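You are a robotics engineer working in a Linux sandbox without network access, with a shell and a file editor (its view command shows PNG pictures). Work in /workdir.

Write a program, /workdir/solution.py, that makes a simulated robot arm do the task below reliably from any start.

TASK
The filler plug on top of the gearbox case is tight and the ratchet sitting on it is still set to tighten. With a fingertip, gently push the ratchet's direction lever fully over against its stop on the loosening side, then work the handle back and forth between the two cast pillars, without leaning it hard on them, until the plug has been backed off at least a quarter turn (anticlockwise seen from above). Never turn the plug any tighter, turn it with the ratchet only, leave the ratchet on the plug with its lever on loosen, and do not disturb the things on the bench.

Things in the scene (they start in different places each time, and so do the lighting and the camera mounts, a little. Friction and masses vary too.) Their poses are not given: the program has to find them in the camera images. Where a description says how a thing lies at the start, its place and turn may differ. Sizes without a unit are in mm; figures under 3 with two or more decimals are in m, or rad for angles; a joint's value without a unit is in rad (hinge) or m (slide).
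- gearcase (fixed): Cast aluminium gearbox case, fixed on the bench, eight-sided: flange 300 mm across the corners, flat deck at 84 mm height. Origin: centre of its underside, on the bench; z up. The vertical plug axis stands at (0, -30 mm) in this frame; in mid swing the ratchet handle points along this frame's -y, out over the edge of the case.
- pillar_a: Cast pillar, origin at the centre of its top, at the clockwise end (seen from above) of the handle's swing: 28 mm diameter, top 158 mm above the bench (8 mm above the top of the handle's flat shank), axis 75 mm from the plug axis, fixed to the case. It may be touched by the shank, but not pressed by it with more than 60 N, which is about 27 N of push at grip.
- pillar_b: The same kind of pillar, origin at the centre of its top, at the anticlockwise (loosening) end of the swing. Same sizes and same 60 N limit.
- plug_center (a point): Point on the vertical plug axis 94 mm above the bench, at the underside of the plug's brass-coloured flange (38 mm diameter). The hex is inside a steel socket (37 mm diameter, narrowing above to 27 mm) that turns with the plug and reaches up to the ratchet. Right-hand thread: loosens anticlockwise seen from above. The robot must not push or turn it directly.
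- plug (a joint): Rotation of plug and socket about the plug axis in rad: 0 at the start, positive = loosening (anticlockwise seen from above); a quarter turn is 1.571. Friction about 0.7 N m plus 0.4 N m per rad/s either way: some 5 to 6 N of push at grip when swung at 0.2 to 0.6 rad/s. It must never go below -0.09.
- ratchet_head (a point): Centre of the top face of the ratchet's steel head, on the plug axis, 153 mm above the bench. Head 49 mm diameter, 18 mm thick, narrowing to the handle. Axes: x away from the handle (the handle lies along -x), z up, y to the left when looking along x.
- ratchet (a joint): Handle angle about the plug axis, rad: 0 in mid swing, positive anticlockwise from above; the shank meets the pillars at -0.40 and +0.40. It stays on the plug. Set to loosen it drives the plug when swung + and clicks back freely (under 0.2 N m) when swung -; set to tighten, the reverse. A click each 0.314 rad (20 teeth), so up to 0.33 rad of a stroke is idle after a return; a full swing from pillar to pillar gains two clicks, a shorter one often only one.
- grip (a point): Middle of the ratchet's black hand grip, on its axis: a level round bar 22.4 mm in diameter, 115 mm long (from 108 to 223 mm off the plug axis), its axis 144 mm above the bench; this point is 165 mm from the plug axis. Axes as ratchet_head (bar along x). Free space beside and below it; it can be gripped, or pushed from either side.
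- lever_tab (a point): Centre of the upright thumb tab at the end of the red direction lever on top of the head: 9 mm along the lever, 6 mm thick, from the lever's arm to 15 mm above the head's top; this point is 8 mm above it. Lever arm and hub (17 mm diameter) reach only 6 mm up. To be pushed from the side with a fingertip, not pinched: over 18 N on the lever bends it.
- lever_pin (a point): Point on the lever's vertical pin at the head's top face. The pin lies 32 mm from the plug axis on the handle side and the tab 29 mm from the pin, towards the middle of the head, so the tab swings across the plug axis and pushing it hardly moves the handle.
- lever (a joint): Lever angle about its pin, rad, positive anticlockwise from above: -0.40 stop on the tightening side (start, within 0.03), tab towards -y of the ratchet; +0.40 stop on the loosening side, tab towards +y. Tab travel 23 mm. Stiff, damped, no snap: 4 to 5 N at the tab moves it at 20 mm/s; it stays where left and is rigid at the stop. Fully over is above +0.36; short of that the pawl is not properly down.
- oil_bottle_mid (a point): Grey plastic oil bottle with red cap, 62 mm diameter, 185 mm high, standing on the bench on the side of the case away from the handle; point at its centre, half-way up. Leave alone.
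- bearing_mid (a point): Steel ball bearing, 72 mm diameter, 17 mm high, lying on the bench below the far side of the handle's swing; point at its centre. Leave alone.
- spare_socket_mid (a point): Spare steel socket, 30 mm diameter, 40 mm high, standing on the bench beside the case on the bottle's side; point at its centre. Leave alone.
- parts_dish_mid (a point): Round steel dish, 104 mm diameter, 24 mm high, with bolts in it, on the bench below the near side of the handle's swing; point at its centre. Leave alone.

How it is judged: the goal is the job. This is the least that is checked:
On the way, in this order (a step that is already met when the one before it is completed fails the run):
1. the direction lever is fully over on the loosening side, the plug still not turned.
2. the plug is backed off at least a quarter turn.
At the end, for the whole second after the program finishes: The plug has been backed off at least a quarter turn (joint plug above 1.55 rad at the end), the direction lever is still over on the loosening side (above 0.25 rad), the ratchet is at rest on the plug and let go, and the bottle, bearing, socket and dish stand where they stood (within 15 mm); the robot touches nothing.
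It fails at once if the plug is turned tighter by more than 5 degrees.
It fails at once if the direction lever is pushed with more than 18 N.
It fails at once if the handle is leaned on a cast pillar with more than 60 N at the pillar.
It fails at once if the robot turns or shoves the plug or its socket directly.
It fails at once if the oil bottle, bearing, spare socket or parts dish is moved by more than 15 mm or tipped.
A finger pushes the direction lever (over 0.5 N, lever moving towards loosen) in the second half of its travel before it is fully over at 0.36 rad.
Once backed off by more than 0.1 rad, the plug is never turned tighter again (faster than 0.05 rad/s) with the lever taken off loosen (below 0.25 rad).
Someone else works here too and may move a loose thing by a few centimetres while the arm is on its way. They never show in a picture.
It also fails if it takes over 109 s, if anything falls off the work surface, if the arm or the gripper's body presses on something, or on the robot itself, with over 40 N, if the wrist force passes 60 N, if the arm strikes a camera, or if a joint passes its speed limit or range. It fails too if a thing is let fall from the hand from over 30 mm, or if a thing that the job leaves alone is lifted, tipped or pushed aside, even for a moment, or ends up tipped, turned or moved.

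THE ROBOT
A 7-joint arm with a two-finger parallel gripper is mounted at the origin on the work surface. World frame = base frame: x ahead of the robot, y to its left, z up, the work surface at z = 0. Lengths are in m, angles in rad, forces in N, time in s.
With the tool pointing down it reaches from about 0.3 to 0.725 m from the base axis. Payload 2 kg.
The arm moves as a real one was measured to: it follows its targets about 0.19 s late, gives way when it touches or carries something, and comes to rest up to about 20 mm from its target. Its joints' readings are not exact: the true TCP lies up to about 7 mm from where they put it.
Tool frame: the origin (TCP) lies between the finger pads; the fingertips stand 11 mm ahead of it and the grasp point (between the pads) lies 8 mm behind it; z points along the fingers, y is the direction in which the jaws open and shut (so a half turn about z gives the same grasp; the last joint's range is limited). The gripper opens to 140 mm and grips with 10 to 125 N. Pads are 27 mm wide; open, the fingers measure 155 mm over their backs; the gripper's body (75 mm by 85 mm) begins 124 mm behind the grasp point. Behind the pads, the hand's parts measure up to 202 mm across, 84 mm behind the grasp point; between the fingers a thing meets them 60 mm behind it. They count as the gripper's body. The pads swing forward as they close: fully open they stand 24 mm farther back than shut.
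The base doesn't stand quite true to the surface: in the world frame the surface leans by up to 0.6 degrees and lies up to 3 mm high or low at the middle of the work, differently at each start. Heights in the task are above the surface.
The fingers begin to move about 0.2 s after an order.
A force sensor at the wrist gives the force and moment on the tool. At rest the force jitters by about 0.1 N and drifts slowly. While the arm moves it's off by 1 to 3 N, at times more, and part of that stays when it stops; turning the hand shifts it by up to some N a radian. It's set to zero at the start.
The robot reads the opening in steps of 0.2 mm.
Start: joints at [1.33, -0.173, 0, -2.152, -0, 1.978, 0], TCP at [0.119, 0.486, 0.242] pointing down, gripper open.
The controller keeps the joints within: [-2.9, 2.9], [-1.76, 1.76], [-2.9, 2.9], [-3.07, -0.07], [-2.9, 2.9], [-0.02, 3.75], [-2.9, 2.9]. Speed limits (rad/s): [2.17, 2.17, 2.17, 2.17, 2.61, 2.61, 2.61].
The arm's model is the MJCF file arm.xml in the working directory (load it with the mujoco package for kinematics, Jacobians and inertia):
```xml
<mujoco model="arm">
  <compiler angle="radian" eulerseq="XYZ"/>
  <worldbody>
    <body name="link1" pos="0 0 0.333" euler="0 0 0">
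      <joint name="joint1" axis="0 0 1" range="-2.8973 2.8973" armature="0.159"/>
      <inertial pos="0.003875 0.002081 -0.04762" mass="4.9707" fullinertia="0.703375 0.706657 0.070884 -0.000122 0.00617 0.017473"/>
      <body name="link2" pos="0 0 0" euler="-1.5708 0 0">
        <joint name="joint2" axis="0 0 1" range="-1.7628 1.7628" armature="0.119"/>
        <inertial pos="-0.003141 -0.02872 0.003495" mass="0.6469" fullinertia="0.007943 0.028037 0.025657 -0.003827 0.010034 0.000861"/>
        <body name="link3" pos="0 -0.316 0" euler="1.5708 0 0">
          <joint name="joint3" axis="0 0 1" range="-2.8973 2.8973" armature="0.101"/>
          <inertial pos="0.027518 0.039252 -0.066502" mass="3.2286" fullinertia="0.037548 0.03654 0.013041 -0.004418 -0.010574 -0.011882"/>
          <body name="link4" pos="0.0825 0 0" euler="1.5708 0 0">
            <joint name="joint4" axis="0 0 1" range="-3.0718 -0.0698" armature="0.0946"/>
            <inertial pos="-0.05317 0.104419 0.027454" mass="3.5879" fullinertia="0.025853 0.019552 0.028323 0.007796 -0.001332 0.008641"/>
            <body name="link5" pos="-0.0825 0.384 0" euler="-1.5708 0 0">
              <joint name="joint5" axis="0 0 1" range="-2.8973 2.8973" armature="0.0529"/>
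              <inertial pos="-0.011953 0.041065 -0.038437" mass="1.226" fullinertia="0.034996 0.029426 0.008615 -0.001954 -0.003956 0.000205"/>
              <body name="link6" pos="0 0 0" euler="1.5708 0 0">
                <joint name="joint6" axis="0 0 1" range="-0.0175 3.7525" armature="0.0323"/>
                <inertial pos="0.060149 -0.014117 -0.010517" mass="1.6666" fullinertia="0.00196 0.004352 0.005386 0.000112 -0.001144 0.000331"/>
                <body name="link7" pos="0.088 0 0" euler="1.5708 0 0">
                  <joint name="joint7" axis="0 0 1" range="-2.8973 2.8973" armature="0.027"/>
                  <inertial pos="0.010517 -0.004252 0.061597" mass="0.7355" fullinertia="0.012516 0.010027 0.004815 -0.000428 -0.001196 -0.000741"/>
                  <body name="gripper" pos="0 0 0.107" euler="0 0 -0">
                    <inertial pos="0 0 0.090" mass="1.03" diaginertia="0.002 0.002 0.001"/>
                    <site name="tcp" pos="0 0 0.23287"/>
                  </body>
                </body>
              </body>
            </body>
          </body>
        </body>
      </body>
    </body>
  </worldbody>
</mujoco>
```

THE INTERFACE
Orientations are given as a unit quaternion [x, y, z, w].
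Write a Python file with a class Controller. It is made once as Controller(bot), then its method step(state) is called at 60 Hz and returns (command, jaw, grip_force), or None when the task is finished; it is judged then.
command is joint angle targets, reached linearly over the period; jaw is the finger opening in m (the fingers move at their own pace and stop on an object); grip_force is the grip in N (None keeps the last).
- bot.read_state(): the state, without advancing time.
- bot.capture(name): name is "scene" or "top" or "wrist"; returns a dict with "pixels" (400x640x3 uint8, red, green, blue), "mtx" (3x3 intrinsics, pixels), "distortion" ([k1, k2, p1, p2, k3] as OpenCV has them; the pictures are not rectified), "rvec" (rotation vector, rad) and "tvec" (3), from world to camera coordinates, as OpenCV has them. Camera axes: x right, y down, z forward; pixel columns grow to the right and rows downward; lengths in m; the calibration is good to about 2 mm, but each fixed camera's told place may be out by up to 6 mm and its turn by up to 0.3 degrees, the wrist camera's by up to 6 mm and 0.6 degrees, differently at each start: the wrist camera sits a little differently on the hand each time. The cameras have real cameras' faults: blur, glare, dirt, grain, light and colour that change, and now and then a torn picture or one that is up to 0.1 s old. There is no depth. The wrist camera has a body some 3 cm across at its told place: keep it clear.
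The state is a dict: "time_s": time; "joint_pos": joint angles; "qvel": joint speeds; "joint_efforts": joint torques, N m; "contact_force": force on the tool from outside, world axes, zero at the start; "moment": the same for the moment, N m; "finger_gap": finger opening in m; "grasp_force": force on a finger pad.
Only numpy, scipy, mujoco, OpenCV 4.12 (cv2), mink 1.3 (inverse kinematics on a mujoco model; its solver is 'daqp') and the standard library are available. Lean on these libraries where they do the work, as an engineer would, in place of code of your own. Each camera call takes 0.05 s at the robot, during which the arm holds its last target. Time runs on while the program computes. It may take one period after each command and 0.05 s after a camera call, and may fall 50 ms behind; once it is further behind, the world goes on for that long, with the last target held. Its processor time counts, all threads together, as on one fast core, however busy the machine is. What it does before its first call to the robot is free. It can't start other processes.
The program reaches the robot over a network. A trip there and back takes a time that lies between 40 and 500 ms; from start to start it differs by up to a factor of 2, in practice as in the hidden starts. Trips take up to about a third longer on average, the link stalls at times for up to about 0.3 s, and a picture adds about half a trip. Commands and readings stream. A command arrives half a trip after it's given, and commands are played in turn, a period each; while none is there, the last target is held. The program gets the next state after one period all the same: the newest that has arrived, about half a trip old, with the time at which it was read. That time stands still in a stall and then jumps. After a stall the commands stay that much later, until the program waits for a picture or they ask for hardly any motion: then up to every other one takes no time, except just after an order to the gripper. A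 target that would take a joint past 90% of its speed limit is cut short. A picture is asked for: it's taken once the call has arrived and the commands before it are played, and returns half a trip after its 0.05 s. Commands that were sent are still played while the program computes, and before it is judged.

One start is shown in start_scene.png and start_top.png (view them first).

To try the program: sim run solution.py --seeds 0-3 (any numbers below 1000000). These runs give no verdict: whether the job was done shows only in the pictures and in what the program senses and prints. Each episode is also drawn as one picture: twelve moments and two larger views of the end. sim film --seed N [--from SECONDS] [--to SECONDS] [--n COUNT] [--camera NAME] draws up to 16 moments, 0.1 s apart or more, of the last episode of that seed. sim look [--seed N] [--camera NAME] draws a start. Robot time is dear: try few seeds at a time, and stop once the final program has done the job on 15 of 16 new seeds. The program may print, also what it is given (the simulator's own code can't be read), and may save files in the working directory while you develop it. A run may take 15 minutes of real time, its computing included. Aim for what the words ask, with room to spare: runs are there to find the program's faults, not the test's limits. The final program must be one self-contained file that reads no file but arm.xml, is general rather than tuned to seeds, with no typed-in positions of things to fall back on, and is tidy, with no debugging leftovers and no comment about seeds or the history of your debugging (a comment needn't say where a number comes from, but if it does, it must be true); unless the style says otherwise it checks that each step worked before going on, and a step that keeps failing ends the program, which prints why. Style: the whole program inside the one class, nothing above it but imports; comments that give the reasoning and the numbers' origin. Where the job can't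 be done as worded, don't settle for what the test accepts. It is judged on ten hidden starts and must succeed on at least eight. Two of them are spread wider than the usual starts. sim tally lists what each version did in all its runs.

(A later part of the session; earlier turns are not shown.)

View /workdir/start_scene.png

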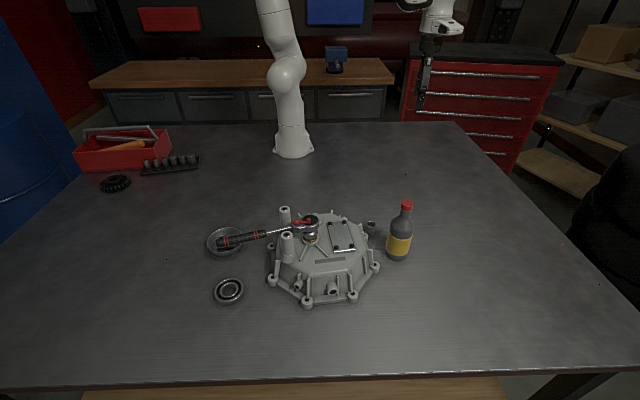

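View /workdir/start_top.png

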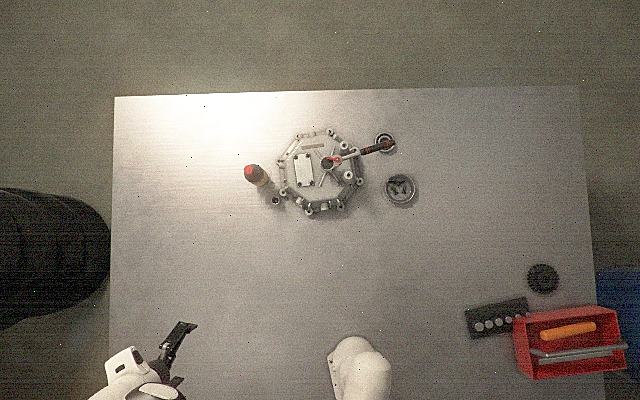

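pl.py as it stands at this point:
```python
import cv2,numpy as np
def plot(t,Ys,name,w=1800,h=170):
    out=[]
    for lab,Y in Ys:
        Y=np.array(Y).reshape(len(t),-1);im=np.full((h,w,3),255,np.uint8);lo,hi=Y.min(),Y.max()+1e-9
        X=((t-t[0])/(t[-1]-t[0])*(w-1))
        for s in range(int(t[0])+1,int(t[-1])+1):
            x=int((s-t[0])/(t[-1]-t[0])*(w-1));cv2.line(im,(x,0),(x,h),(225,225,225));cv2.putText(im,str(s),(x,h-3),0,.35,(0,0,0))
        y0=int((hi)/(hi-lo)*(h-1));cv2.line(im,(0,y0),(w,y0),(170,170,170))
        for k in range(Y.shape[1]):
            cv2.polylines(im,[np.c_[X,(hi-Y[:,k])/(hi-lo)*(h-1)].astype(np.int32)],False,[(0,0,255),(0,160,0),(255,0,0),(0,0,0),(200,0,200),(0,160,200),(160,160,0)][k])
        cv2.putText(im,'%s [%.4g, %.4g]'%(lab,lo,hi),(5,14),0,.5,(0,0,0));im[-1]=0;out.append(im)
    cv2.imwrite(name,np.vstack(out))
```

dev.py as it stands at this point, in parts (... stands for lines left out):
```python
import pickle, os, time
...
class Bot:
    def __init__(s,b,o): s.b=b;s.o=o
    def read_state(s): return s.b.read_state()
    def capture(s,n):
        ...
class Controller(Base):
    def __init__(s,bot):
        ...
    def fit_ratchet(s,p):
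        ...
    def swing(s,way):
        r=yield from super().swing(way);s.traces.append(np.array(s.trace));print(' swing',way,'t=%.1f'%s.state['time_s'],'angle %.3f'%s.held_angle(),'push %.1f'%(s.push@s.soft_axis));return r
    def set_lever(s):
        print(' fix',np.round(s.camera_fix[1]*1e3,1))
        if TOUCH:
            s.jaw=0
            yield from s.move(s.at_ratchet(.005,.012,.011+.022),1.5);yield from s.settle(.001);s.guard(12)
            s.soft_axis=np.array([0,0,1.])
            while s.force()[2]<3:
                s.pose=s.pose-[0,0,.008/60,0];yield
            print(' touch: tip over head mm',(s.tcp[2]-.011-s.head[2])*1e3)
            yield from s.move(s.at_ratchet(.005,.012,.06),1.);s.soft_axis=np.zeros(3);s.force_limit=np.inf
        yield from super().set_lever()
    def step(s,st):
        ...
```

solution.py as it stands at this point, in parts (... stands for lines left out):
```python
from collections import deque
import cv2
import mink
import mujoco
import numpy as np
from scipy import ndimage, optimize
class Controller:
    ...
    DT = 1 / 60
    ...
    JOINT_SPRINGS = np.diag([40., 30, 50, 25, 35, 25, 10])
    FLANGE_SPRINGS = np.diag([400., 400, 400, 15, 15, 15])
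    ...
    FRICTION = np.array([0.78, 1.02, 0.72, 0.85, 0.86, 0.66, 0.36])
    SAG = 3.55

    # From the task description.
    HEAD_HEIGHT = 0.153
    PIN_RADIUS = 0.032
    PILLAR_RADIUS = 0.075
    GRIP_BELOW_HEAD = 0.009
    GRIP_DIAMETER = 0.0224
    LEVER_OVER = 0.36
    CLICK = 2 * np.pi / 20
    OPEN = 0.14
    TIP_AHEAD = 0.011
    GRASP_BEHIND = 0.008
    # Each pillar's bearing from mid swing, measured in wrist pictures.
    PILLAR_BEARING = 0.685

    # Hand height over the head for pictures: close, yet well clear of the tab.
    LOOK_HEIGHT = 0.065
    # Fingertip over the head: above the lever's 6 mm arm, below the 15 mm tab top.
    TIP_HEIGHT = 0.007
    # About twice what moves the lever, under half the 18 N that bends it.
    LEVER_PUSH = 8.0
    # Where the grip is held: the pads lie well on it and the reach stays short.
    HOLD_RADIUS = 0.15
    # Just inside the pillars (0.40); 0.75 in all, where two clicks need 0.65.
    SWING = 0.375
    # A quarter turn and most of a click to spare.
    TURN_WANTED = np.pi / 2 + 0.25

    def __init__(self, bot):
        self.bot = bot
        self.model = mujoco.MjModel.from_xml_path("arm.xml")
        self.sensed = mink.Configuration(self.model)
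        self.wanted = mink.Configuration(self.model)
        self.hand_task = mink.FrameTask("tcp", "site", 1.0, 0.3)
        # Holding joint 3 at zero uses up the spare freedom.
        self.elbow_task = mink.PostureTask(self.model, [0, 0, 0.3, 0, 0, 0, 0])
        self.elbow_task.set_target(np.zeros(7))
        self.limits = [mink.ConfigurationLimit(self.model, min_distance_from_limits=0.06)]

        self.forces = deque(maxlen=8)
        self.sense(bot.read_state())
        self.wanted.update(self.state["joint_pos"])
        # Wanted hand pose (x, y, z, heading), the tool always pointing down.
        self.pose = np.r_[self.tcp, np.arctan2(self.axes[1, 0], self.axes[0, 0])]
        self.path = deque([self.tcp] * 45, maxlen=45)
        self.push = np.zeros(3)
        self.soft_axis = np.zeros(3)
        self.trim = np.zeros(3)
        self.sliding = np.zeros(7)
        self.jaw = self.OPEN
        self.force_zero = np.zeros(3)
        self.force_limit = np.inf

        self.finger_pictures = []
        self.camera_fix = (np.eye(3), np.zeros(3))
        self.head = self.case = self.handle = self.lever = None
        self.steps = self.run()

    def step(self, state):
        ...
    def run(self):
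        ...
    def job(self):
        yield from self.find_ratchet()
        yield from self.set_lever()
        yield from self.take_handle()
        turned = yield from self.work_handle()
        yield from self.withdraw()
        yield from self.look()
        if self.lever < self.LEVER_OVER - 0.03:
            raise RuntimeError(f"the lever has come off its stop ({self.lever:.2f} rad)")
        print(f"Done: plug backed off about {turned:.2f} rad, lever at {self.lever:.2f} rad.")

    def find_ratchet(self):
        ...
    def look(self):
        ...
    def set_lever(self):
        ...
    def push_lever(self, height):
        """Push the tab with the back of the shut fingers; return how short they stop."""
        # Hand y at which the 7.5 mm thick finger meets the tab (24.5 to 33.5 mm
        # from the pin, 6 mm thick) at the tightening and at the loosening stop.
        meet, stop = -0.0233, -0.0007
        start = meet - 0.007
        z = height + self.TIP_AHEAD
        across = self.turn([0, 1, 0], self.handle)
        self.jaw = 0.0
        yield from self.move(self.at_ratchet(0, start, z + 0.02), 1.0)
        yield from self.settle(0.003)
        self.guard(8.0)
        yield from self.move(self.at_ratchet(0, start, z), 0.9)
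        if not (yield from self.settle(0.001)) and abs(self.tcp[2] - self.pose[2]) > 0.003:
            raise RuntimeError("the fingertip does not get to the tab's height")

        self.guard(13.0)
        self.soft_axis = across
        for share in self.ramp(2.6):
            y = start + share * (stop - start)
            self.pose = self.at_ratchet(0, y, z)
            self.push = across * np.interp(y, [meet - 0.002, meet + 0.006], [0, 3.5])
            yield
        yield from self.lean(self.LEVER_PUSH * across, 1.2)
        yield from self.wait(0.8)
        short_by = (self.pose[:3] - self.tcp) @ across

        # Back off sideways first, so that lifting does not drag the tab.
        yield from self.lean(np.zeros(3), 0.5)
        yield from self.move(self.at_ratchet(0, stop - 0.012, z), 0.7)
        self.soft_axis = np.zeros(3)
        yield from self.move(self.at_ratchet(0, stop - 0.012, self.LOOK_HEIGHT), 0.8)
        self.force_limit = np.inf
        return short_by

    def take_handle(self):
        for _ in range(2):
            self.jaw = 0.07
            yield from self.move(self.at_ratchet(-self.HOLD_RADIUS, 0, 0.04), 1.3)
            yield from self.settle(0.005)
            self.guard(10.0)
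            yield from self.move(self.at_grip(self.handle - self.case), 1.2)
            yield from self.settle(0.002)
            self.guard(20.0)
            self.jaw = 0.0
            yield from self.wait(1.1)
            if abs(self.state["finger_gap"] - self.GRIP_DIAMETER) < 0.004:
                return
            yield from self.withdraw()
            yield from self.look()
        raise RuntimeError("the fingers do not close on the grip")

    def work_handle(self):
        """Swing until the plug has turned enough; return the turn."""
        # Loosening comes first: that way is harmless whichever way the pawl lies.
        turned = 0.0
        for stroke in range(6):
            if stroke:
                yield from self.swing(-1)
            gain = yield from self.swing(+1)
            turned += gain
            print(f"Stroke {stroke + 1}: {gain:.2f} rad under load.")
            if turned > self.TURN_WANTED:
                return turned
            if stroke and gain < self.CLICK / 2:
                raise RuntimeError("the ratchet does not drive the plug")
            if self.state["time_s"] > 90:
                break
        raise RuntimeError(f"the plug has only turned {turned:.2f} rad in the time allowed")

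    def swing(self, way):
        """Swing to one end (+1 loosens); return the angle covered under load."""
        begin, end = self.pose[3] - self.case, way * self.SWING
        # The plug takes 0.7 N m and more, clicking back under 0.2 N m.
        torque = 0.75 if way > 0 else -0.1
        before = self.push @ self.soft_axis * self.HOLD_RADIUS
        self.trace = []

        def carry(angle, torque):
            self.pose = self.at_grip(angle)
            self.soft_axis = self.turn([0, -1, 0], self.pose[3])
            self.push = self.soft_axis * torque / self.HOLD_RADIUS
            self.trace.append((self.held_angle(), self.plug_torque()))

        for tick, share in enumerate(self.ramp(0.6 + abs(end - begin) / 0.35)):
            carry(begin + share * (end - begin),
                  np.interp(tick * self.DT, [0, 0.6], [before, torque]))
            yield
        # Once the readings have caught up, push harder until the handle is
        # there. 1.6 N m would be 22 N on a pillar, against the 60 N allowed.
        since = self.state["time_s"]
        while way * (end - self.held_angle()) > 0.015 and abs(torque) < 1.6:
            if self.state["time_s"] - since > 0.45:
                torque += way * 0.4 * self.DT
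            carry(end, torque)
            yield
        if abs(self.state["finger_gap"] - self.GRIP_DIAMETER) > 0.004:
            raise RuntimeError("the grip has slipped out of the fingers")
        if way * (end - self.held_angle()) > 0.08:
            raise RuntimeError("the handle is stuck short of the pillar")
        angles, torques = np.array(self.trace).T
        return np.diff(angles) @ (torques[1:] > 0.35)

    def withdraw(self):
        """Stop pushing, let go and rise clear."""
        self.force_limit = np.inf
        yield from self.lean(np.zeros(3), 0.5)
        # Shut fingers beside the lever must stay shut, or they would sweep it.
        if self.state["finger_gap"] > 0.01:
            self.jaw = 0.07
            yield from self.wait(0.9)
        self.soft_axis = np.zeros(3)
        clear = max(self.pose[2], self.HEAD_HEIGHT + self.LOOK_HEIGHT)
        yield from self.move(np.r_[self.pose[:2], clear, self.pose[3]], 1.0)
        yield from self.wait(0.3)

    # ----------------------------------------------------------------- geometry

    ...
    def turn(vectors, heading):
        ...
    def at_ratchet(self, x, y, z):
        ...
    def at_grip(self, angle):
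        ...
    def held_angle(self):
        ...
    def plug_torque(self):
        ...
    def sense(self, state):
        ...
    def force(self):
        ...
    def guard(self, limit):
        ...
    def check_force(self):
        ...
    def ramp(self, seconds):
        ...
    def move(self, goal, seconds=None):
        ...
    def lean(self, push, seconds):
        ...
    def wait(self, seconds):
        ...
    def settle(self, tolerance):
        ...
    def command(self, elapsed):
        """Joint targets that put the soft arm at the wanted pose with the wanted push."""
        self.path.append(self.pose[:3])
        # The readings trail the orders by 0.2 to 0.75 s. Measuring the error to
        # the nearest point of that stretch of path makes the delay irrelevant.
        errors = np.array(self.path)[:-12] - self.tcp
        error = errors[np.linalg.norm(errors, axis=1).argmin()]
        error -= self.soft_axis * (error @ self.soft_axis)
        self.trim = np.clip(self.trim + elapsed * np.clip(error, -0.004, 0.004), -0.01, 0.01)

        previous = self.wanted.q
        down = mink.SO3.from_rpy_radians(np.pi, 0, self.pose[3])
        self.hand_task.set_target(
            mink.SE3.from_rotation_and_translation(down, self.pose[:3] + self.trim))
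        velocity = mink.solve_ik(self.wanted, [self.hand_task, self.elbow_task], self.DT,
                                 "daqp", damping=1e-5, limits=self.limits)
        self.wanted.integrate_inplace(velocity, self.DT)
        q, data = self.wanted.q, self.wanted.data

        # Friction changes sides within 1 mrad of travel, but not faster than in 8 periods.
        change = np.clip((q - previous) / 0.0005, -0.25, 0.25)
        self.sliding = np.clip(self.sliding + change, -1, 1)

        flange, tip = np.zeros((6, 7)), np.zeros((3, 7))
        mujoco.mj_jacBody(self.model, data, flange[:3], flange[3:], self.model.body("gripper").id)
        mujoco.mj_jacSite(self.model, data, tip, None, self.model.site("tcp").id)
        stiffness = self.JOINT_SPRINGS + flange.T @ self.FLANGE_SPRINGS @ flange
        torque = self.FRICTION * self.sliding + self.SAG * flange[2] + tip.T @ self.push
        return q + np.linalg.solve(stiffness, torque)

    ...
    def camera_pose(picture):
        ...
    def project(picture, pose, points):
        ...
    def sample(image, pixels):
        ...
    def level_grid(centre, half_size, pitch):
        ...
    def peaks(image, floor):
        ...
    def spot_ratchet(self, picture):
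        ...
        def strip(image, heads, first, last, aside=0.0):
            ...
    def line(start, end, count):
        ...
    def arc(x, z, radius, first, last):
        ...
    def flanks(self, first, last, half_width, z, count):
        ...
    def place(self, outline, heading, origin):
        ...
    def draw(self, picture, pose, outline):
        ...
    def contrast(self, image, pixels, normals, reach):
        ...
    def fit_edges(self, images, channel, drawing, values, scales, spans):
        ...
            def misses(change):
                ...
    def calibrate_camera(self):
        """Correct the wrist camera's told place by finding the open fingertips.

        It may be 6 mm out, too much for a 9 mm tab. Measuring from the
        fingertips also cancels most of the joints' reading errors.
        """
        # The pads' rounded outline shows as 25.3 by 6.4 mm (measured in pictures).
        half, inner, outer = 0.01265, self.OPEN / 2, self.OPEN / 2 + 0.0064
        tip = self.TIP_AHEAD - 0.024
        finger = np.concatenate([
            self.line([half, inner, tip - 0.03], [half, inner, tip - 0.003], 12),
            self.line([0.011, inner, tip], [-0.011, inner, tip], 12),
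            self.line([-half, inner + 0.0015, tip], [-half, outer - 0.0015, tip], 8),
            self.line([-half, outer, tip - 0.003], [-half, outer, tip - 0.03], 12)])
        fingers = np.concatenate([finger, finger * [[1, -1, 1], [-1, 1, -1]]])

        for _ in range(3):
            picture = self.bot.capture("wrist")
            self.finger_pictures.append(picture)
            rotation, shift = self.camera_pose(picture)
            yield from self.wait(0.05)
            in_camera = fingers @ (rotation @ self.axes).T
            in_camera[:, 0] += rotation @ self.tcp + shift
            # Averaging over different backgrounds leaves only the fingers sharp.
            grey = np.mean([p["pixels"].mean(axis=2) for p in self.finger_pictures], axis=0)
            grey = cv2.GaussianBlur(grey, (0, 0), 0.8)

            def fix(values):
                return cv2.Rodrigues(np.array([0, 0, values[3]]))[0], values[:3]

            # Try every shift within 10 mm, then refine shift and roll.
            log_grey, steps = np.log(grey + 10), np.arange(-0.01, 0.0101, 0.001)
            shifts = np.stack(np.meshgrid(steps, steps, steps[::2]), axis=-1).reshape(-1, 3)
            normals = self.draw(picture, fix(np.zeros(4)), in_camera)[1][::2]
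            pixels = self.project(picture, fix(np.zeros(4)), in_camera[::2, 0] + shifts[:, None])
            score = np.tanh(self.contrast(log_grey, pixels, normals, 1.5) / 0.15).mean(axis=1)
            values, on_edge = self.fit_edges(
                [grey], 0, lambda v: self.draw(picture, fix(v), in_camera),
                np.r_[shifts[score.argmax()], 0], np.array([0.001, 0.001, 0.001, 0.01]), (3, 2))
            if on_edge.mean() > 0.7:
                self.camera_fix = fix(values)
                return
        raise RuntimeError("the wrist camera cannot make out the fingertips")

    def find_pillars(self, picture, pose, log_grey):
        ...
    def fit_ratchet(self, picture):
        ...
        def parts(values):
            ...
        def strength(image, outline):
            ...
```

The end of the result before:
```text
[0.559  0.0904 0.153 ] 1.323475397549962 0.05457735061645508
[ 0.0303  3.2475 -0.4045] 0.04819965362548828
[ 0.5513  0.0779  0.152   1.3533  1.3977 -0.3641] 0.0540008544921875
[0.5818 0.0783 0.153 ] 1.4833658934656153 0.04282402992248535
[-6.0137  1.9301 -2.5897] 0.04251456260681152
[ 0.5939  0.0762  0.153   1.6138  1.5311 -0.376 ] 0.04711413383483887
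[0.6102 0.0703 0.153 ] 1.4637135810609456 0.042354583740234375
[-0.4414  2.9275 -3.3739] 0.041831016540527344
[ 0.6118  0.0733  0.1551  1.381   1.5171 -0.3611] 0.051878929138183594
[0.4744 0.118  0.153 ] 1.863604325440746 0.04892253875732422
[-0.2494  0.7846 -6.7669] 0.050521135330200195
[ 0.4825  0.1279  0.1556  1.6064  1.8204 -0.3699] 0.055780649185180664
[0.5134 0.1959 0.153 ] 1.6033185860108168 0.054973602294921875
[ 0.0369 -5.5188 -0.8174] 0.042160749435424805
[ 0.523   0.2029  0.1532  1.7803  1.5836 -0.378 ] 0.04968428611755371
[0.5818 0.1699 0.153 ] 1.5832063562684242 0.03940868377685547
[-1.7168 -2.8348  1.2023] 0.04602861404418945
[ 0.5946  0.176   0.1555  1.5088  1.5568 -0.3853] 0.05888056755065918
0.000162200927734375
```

```bash
cd /workdir; touch TOUCH; sim run dev.py --seeds 0-1
```

```text
seed 0: ran (62.89 s, 0.24 s of it while the program computed)
  peaks (forces smoothed over 0.04 s; joint_speed as a share of its limit): {'wrist_N': 9.84, 'joint_speed': 0.37}
  printed:
     fit t=6.9 [ 0.6118  0.0731  0.1547  1.3812  1.5168 -0.3662] cpu 0.06
     fit t=6.9 [ 0.6118  0.0731  0.1547  1.3812  1.5168 -0.3648] cpu 0.06
     fix [-0.5  3.  -3.7]
     touch: tip over head mm 2.417195257612886
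     fit t=26.4 [0.6118 0.0731 0.1543 1.3807 1.5164 0.4059] cpu 0.05
     fit t=26.4 [0.6118 0.0731 0.1544 1.3809 1.5169 0.4057] cpu 0.05
    Lever seen at 0.406 rad, fingertip -1.7 mm short of the stop's expected place.
     swing 1 t=35.2 angle 0.360 push 6.9
    Stroke 1: 0.10 rad under load.
     swing -1 t=38.2 angle -0.363 push -0.7
     swing 1 t=42.5 angle 0.360 push 7.9
    Stroke 2: 0.66 rad under load.
     swing -1 t=45.5 angle -0.362 push -0.7
     swing 1 t=49.1 angle 0.360 push 6.1
    Stroke 3: 0.64 rad under load.
     swing -1 t=52.1 angle -0.362 push -0.7
     swing 1 t=55.6 angle 0.360 push 5.7
    Stroke 4: 0.65 rad under load.
     fit t=60.6 [0.6118 0.0731 0.1543 1.3805 1.6669 0.4049] cpu 0.06
     fit t=60.6 [0.6118 0.0731 0.1543 1.3803 1.6667 0.406 ] cpu 0.06
    Done: plug backed off about 2.05 rad, lever at 0.41 rad.
     key 6118
seed 1: ran (57.67 s, 0.17 s of it while the program computed)
  peaks (forces smoothed over 0.04 s; joint_speed as a share of its limit): {'wrist_N': 10.25, 'joint_speed': 0.35}
  printed:
     fit t=6.2 [ 0.5938  0.0761  0.1528  1.6131  1.53   -0.3782] cpu 0.07
     fit t=6.2 [ 0.5939  0.0761  0.1526  1.6135  1.5299 -0.3769] cpu 0.06
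     fix [-6.1  1.9 -2.8]
     touch: tip over head mm 1.2956479296543921
     fit t=24.5 [0.5937 0.0758 0.1525 1.6125 1.53   0.407 ] cpu 0.05
     fit t=24.5 [0.5937 0.0758 0.1524 1.6127 1.5299 0.4072] cpu 0.05
    Lever seen at 0.407 rad, fingertip -1.6 mm short of the stop's expected place.
     swing 1 t=32.0 angle 0.360 push 5.0
    Stroke 1: 0.41 rad under load.
     swing -1 t=34.9 angle -0.361 push -0.7
     swing 1 t=38.0 angle 0.360 push 5.0
    Stroke 2: 0.69 rad under load.
     swing -1 t=41.1 angle -0.361 push -0.7
     swing 1 t=44.5 angle 0.360 push 5.3
    Stroke 3: 0.68 rad under load.
     swing -1 t=47.5 angle -0.362 push -0.7
     swing 1 t=50.7 angle 0.360 push 5.0
    Stroke 4: 0.68 rad under load.
     fit t=55.6 [0.5937 0.0759 0.1526 1.6131 1.8966 0.3999] cpu 0.06
     fit t=55.6 [0.5936 0.0758 0.1527 1.6136 1.8967 0.3999] cpu 0.06
    Done: plug backed off about 2.46 rad, lever at 0.40 rad.
     key 5937
seed 0 drawn, picture: /workdir/pics/film_16_0.png
seed 1 drawn, picture: /workdir/pics/film_16_1.png
2 run
```

```bash
cd /workdir; cat > an.py <<'E'
import pickle,sys,numpy as np
from pl import plot
from solution import Controller as C
d=pickle.load(open('data/r_%s.pkl'%sys.argv[1],'rb'));L=d['log']
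t=np.array([l['st']['time_s'] for l in L]);a,b=float(sys.argv[2]),float(sys.argv[3]);L=[l for l,x in zip(L,t) if a<x<b];t=t[(t>a)&(t<b)]
R=lambda v,l:C.turn(v,-l['pose'][3])
h=L[-1]['head']
P=np.array([C.turn(l['tcp']-h,-L[0]['handle']) for l in L])*1e3;W=np.array([C.turn(l['pose'][:3]-h,-L[0]['handle']) for l in L])*1e3
if sys.argv[4]=='l':
  Y=[('xyz'[i],np.c_[P[:,i],W[:,i]].clip(-40,28 if i==2 else 20)-(11 if i==2 else 0)) for i in range(3)]
else:
  ang=lambda p,l:np.arctan2(*C.turn(l['head']-p,-l['case'])[1::-1])
  Y=[('ang',[(ang(l['tcp'],l),l['pose'][3]-l['case']) for l in L]),('r,z',[(np.linalg.norm((l['tcp']-h)[:2])-.15,l['tcp'][2]-h[2]+.017) for l in L]),
   ('torque F,M,sum',[(-np.cross(l['tcp']-h,l['f'])[2],-l['st']['moment'][2],-np.cross(l['tcp']-h,l['f'])[2]-l['st']['moment'][2]) for l in L])]
Y+=[('F',[R(l['f'],l) for l in L]),('push',[R(l['push'],l) for l in L]),('trim',[R(l['trim'],l)*1e3 for l in L]),('tilt',[R(l['axes'][:,2],l)[:2] for l in L]),('gap',[l['st']['finger_gap'] for l in L])]
plot(t,Y,sys.argv[5])
E
python an.py 6118 11 26 l pics/a.png; python an.py 6118 30 58 s pics/b.png
```

View /workdir/pics/a.png

View /workdir/pics/b.png

View /workdir/pics/film_16_0.png

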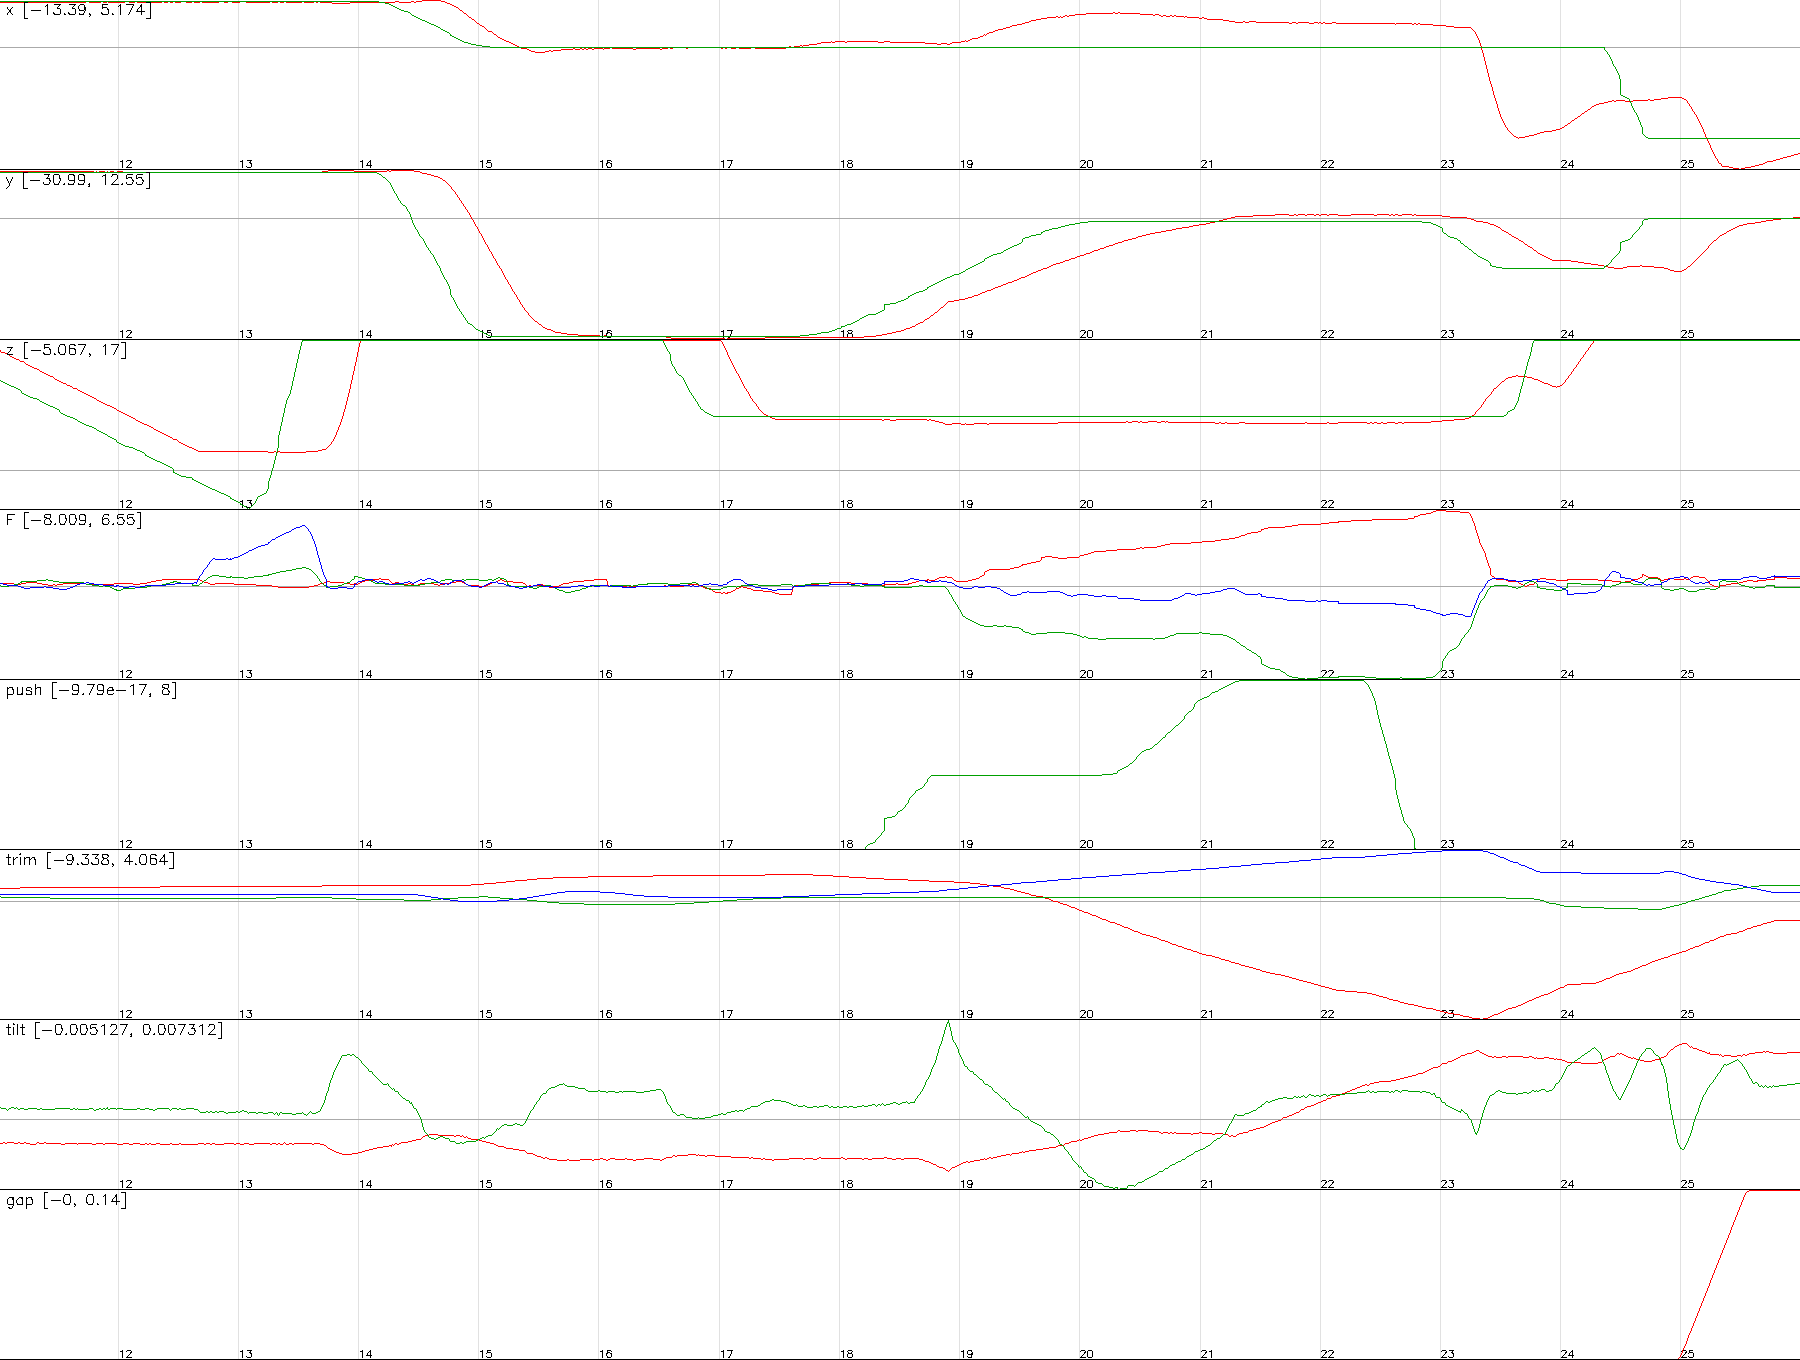

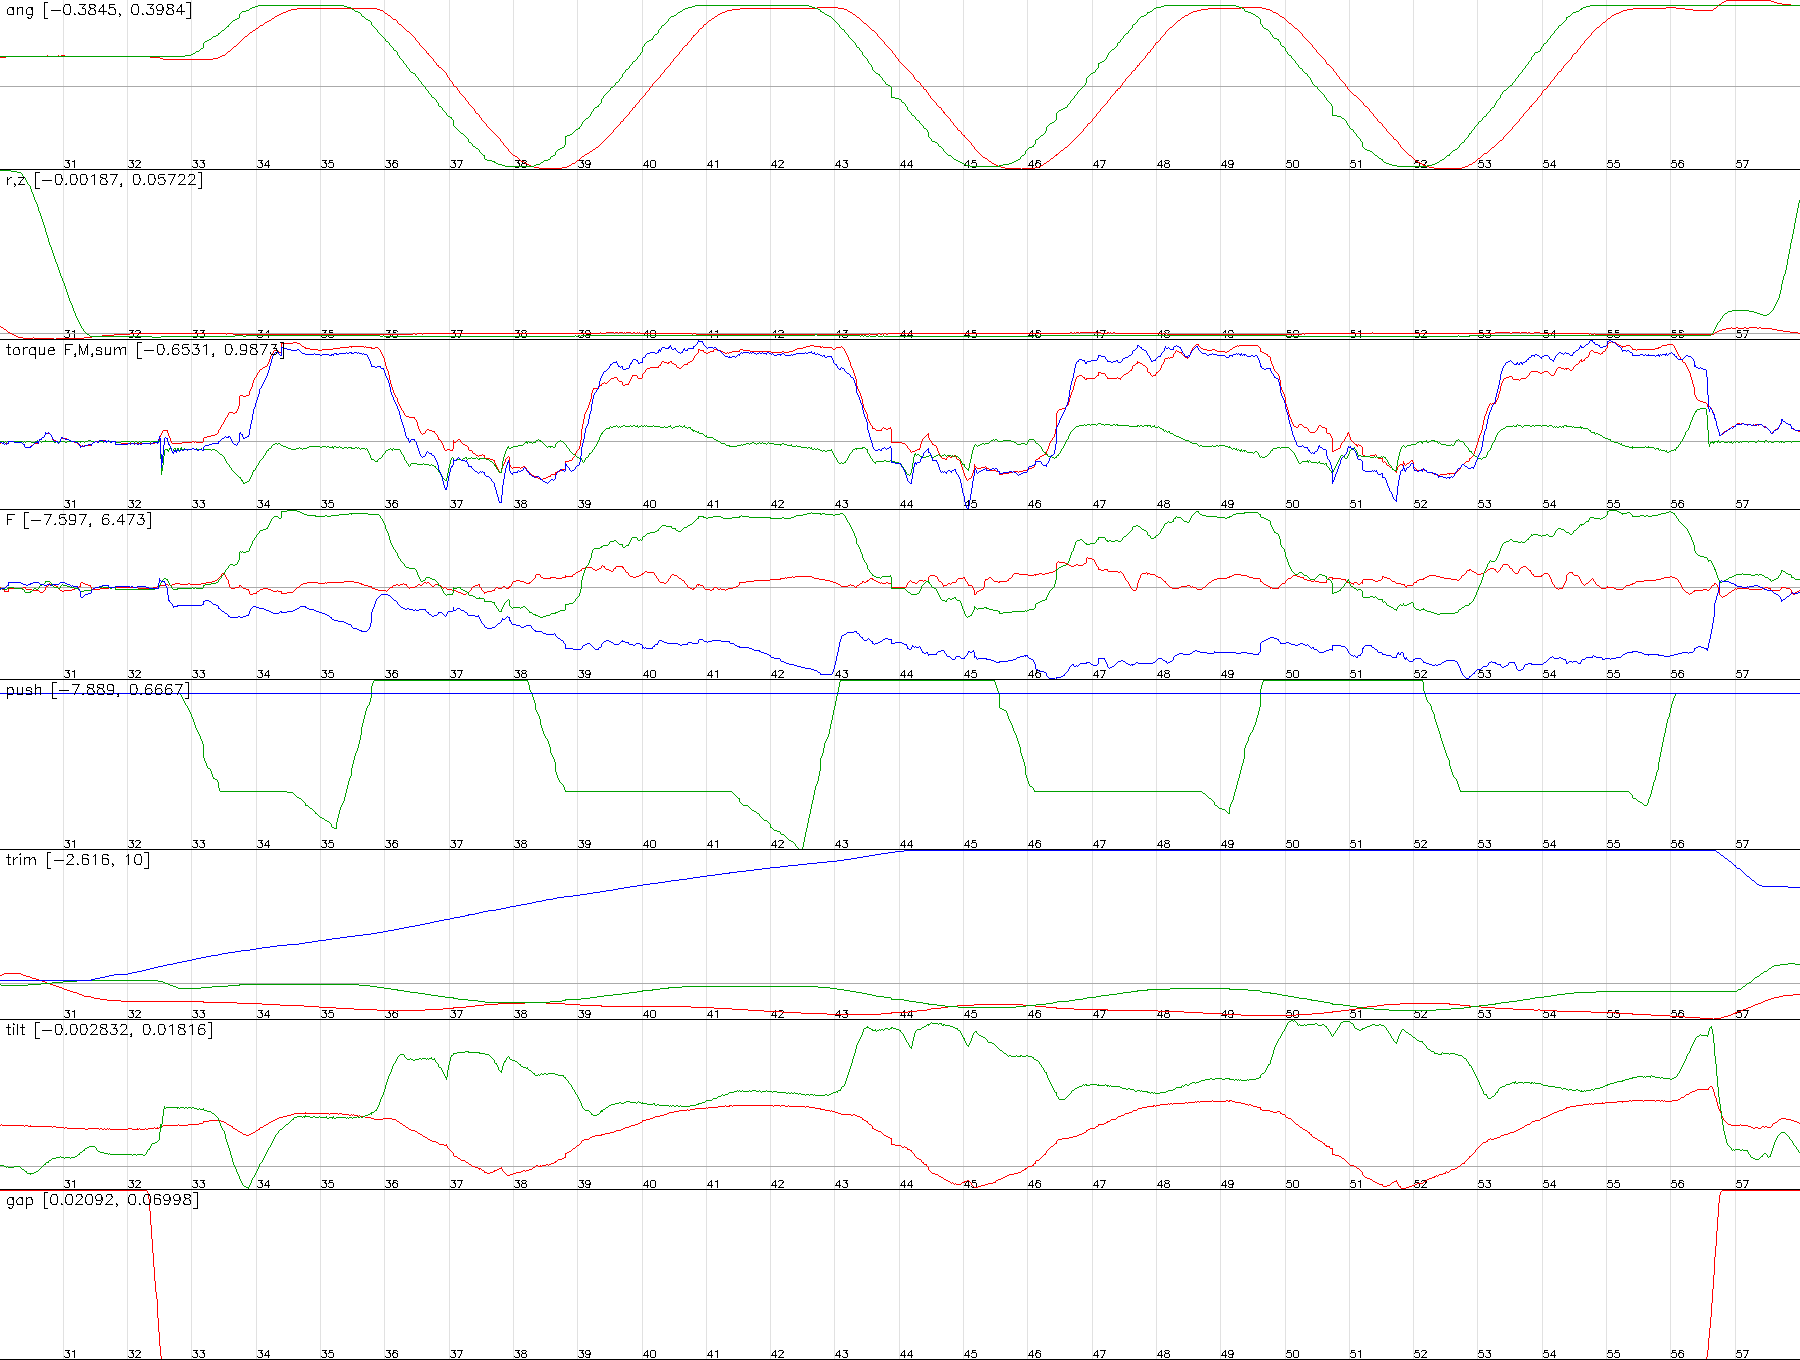

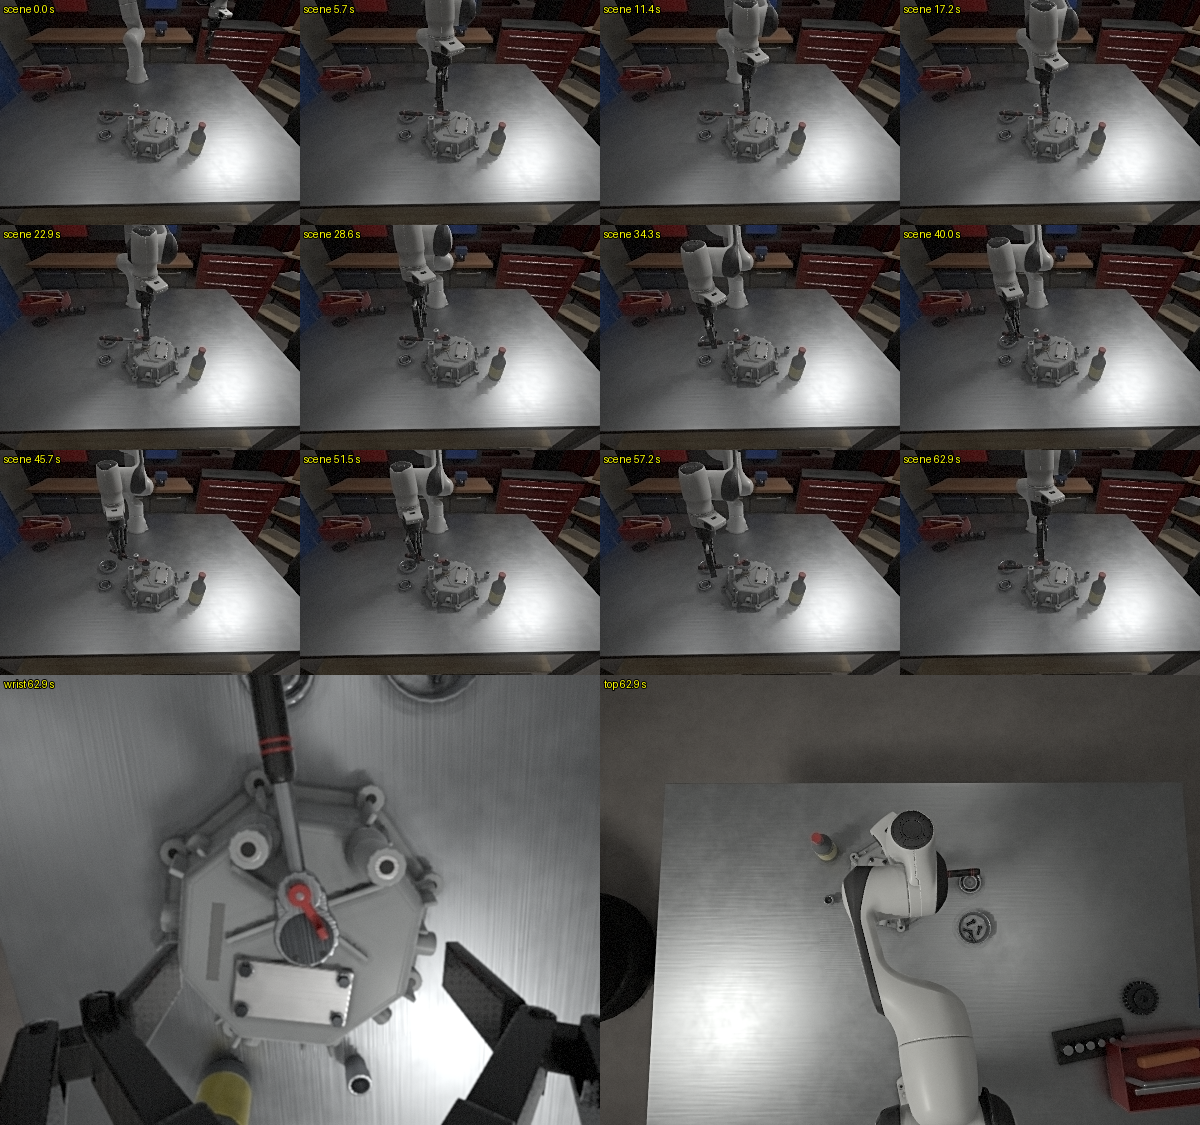

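```bash
cd /workdir; python - <<'E'
s=open('solution.py').read()
def rep(a,b,n=1):
    global s
    assert s.count(a)==n,(a,s.count(a))
    s=s.replace(a,b)
rep("        self.soft_axis = np.zeros(3)\n        self.trim","        self.touching = False\n        self.trim")
rep("        self.soft_axis = across\n","        self.touching = True\n")
rep("        self.soft_axis = np.zeros(3)\n","        self.touching = False\n",2)
rep("            self.guard(20.0)\n","            self.guard(20.0)\n            self.touching = True\n")
rep("    LEVER_OVER = 0.36\n","")
rep("    # Hand height over the head for","    # Fully over is 0.36; the camera reads the 0.40 stop up to 0.01 high.\n    LEVER_OVER = 0.375\n    # Hand height over the head for")
rep("self.lever < self.LEVER_OVER - 0.03","self.lever < self.LEVER_OVER")
rep("""        turned = yield from self.work_handle()
""","""        turned = yield from self.work_handle()
        # Ease back by less than a click: a handle let go under load springs away.
        yield from self.swing(self.SWING - 0.2)
        yield from self.wait(0.5)
""")
a=s.index("    def work_handle");b=s.index("    def withdraw")
s=s[:a]+'''    def work_handle(self):
        """Swing until the plug has turned enough; return the turn."""
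        # Loosening comes first: that way is harmless whichever way the pawl lies.
        turned = 0.0
        for stroke in range(6):
            if stroke:
                yield from self.swing(-self.SWING)
            loaded = yield from self.swing(self.SWING)
            # Count low: some 0.05 rad of the loaded travel only takes up the
            # give in the fingers, and a return gains two clicks at most.
            gain = np.clip(loaded - 0.05, 0, 2 * self.CLICK)
            turned += gain
            print(f"Stroke {stroke + 1} turned the plug about {gain:.2f} rad.")
            if turned > self.TURN_WANTED:
                return turned
            if stroke and gain < self.CLICK / 2:
                raise RuntimeError("the ratchet does not drive the plug")
            # Another stroke and the finish take some 15 s of the 109 s allowed.
            if self.state["time_s"] > 88:
                break
        raise RuntimeError(f"the plug has only turned {turned:.2f} rad in the time allowed")

    def swing(self, end):
        """Swing the handle to this angle; return the angle covered under load."""
        begin = self.pose[3] - self.case
        way = 1 if end == self.SWING else -1
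        # The plug takes 0.7 N m and more, clicking back under 0.2 N m.
        torque = 0.8 if way > 0 else -0.1
        before = np.cross(self.pose[:3] - self.head, self.push)[2]
        felt = []

        def carry(angle, torque):
            self.pose = self.at_grip(angle)
            self.push = self.turn([0, -torque / self.HOLD_RADIUS, 0], self.pose[3])
            felt.append((self.held_angle(), self.plug_torque()))

        for tick, share in enumerate(self.ramp(0.6 + abs(end - begin) / 0.35)):
            carry(begin + share * (end - begin),
                  np.interp(tick * self.DT, [0, 0.6], [before, torque]))
            yield
        # Once the readings have caught up, push harder until the handle is there.
        # The most, 1.6 N m, would be 22 N on a pillar against the 60 N allowed.
        since = self.state["time_s"]
        while way * (end - self.held_angle()) > 0.015 and abs(torque) < 1.6:
            self.check_force()
            if self.state["time_s"] - since > 0.45:
                torque += way * 0.5 * self.DT
            carry(end, torque)
            yield
        if not self.holding():
            raise RuntimeError("the grip has slipped out of the fingers")
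        if way * (end - self.held_angle()) > 0.08:
            raise RuntimeError("the handle is stuck part way through its swing")
        # Half the plug's friction tells driving from idling.
        angles, torques = np.array(felt).T
        return np.diff(angles) @ (torques[1:] > 0.35)

    def holding(self):
        return abs(self.state["finger_gap"] - self.GRIP_DIAMETER) < 0.004

'''+s[b:]
rep("""            if abs(self.state["finger_gap"] - self.GRIP_DIAMETER) < 0.004:
""","            if self.holding():\n")
rep("    # A quarter turn and most of a click to spare.\n    TURN_WANTED = np.pi / 2 + 0.25","    # A quarter turn, and a margin for the force-based count.\n    TURN_WANTED = np.pi / 2 + 0.15")
a=s.index("        # The readings trail");b=s.index("        previous = self.wanted.q")
s=s[:a]+'''        # Trim away what the model misses; in contact that would only build force.
        # The readings trail the orders by 0.2 to 0.75 s, so the error is taken to
        # the nearest point of that stretch of the path.
        if not self.touching:
            errors = np.array(self.path)[:-12] - self.tcp
            error = errors[np.linalg.norm(errors, axis=1).argmin()].clip(-0.004, 0.004)
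            self.trim = np.clip(self.trim + elapsed * error, -0.01, 0.01)

'''+s[b:]
rep("""        # The pads' rounded outline shows as 25.3 by 6.4 mm (measured in pictures).
""","""        # The pads' outline shows as 25.3 by 6.4 mm (measured in pictures). Open,
        # they stand 24 mm back; 2 mm more makes seen and touched heights agree.
""")
rep("tip = self.TIP_AHEAD - 0.024","tip = self.TIP_AHEAD - 0.026")
open('solution.py','w').write(s)
s=open('dev.py').read()
rep("s.traces.append(np.array(s.trace));","")
rep("'push %.1f'%(s.push@s.soft_axis)","'push %.1f loaded %.3f'%(np.linalg.norm(s.push),r)")
rep("s.soft_axis=np.array([0,0,1.])","s.touching=True")
rep("s.soft_axis=np.zeros(3)","s.touching=False")
open('dev.py','w').write(s)
E
sim run dev.py --seeds 2-5
```

```text
seed 2: ran (58.2 s, 0.21 s of it while the program computed)
  peaks (forces smoothed over 0.04 s; joint_speed as a share of its limit): {'wrist_N': 6.56, 'joint_speed': 0.35}
  printed:
     fit t=6.2 [ 0.5506  0.0778  0.1535  1.3541  1.3973 -0.3623] cpu 0.07
     fit t=6.2 [ 0.5506  0.0778  0.1535  1.3543  1.3976 -0.3629] cpu 0.05
     fix [-0.1  2.9  1.4]
     touch: tip over head mm 0.24522392290518558
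     fit t=24.4 [0.5507 0.0777 0.1534 1.3532 1.3971 0.3922] cpu 0.06
     fit t=24.4 [0.5507 0.0777 0.1534 1.3532 1.397  0.3912] cpu 0.05
    Lever seen at 0.392 rad, fingertip -1.4 mm short of the stop's expected place.
     swing 0.375 t=31.8 angle 0.361 push 5.4 loaded 0.108
    Stroke 1 turned the plug about 0.06 rad.
     swing -0.375 t=34.6 angle -0.361 push 0.7 loaded -0.040
     swing 0.375 t=37.8 angle 0.366 push 5.3 loaded 0.677
    Stroke 2 turned the plug about 0.63 rad.
     swing -0.375 t=40.7 angle -0.361 push 0.7 loaded -0.040
     swing 0.375 t=43.7 angle 0.360 push 5.3 loaded 0.677
    Stroke 3 turned the plug about 0.63 rad.
     swing -0.375 t=46.7 angle -0.363 push 0.7 loaded -0.039
     swing 0.375 t=49.7 angle 0.360 push 5.3 loaded 0.673
    Stroke 4 turned the plug about 0.62 rad.
     swing 0.175 t=51.0 angle 0.189 push 0.7 loaded -0.034
     fit t=56.2 [0.5508 0.0778 0.1534 1.3535 1.5479 0.3884] cpu 0.05
     fit t=56.2 [0.5508 0.0777 0.1535 1.3541 1.5478 0.3912] cpu 0.05
    Done: plug backed off about 1.93 rad, lever at 0.39 rad.
     key 5508
seed 3: ran (59.63 s, 0.14 s of it while the program computed)
  peaks (forces smoothed over 0.04 s; joint_speed as a share of its limit): {'wrist_N': 6.24, 'joint_speed': 0.34}
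  printed:
     fit t=6.3 [ 0.5488  0.0882  0.1524  1.6064  1.4259 -0.3791] cpu 0.07
     fit t=6.3 [ 0.5488  0.0882  0.1526  1.6055  1.4257 -0.3777] cpu 0.06
     fix [-1.4 -0.7 -3.1]
     touch: tip over head mm -0.5308662170857015
     fit t=25.1 [0.5489 0.0882 0.1522 1.6051 1.4255 0.4007] cpu 0.06
     fit t=25.1 [0.5489 0.0882 0.1522 1.6046 1.4255 0.4023] cpu 0.06
    Lever seen at 0.401 rad, fingertip -2.2 mm short of the stop's expected place.
     swing 0.375 t=33.0 angle 0.360 push 5.3 loaded 0.406
    Stroke 1 turned the plug about 0.36 rad.
     swing -0.375 t=35.9 angle -0.362 push 0.7 loaded -0.031
     swing 0.375 t=39.1 angle 0.361 push 5.4 loaded 0.674
    Stroke 2 turned the plug about 0.62 rad.
     swing -0.375 t=42.0 angle -0.361 push 0.7 loaded -0.052
     swing 0.375 t=45.1 angle 0.361 push 5.3 loaded 0.659
    Stroke 3 turned the plug about 0.61 rad.
     swing -0.375 t=48.0 angle -0.362 push 0.7 loaded -0.038
     swing 0.375 t=51.0 angle 0.360 push 5.3 loaded 0.665
    Stroke 4 turned the plug about 0.62 rad.
     swing 0.175 t=52.3 angle 0.190 push 0.7 loaded -0.046
     fit t=57.5 [0.549  0.0882 0.1522 1.6047 1.8011 0.4016] cpu 0.05
     fit t=57.5 [0.549  0.0882 0.1523 1.6051 1.8015 0.397 ] cpu 0.05
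    Done: plug backed off about 2.20 rad, lever at 0.40 rad.
     key 5490
seed 4: ran (60.33 s, 0.21 s of it while the program computed)
  peaks (forces smoothed over 0.04 s; joint_speed as a share of its limit): {'wrist_N': 6.48, 'joint_speed': 0.31}
  printed:
     fit t=6.8 [ 0.5944  0.1759  0.1573  1.5094  1.557  -0.3851] cpu 0.06
     fit t=6.8 [ 0.5944  0.1759  0.1574  1.5095  1.557  -0.3843] cpu 0.06
     fix [-1.7 -3.2  3. ]
     touch: tip over head mm -0.24649171916066304
     fit t=25.4 [0.5946 0.1756 0.1571 1.5086 1.5569 0.4063] cpu 0.05
     fit t=25.4 [0.5946 0.1756 0.157  1.5087 1.5569 0.4053] cpu 0.05
    Lever seen at 0.406 rad, fingertip -1.4 mm short of the stop's expected place.
     swing 0.375 t=32.9 angle 0.361 push 5.3 loaded 0.082
    Stroke 1 turned the plug about 0.03 rad.
     swing -0.375 t=36.0 angle -0.360 push 0.7 loaded -0.030
     swing 0.375 t=39.2 angle 0.361 push 5.6 loaded 0.677
    Stroke 2 turned the plug about 0.63 rad.
     swing -0.375 t=42.2 angle -0.360 push 0.7 loaded -0.027
     swing 0.375 t=45.3 angle 0.361 push 5.3 loaded 0.673
    Stroke 3 turned the plug about 0.62 rad.
     swing -0.375 t=48.2 angle -0.361 push 0.7 loaded -0.030
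     swing 0.375 t=51.5 angle 0.360 push 5.5 loaded 0.681
    Stroke 4 turned the plug about 0.63 rad.
     swing 0.175 t=52.8 angle 0.189 push 0.7 loaded -0.018
     fit t=58.2 [0.5946 0.1757 0.1568 1.5093 1.702  0.4053] cpu 0.05
     fit t=58.2 [0.5945 0.1756 0.1571 1.5094 1.7019 0.4027] cpu 0.05
    Done: plug backed off about 1.91 rad, lever at 0.40 rad.
     key 5945
seed 5: ran (60.8 s, 0.2 s of it while the program computed)
  peaks (forces smoothed over 0.04 s; joint_speed as a share of its limit): {'wrist_N': 6.38, 'joint_speed': 0.28}
  printed:
     fit t=6.9 [ 0.5228  0.2027  0.155   1.7803  1.5834 -0.3723] cpu 0.06
     fit t=6.9 [ 0.5228  0.2027  0.1549  1.7803  1.5832 -0.3709] cpu 0.05
     fix [ 0.  -5.8  0.9]
     touch: tip over head mm -0.3820332669719484
     fit t=25.7 [0.5229 0.2026 0.1547 1.7803 1.583  0.4005] cpu 0.05
     fit t=25.7 [0.5229 0.2026 0.1547 1.7799 1.5825 0.4014] cpu 0.06
    Lever seen at 0.401 rad, fingertip -1.5 mm short of the stop's expected place.
     swing 0.375 t=33.9 angle 0.360 push 5.3 loaded 0.407
    Stroke 1 turned the plug about 0.36 rad.
     swing -0.375 t=36.9 angle -0.361 push 0.7 loaded -0.052
     swing 0.375 t=40.1 angle 0.361 push 5.4 loaded 0.669
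    Stroke 2 turned the plug about 0.62 rad.
     swing -0.375 t=43.0 angle -0.362 push 0.7 loaded -0.061
     swing 0.375 t=46.0 angle 0.361 push 5.3 loaded 0.668
    Stroke 3 turned the plug about 0.62 rad.
     swing -0.375 t=49.0 angle -0.361 push 0.7 loaded -0.053
     swing 0.375 t=52.0 angle 0.361 push 5.3 loaded 0.670
    Stroke 4 turned the plug about 0.62 rad.
     swing 0.175 t=53.4 angle 0.189 push 0.7 loaded -0.065
     fit t=58.6 [0.523  0.2026 0.1546 1.7802 1.977  0.3972] cpu 0.05
     fit t=58.6 [0.523  0.2026 0.1545 1.7789 1.9758 0.3955] cpu 0.05
    Done: plug backed off about 2.21 rad, lever at 0.40 rad.
     key 5230
seed 2 drawn, picture: /workdir/pics/film_20_2.png
seed 3 drawn, picture: /workdir/pics/film_20_3.png
seed 4 drawn, picture: /workdir/pics/film_20_4.png
seed 5 drawn, picture: /workdir/pics/film_20_5.png
4 run
```

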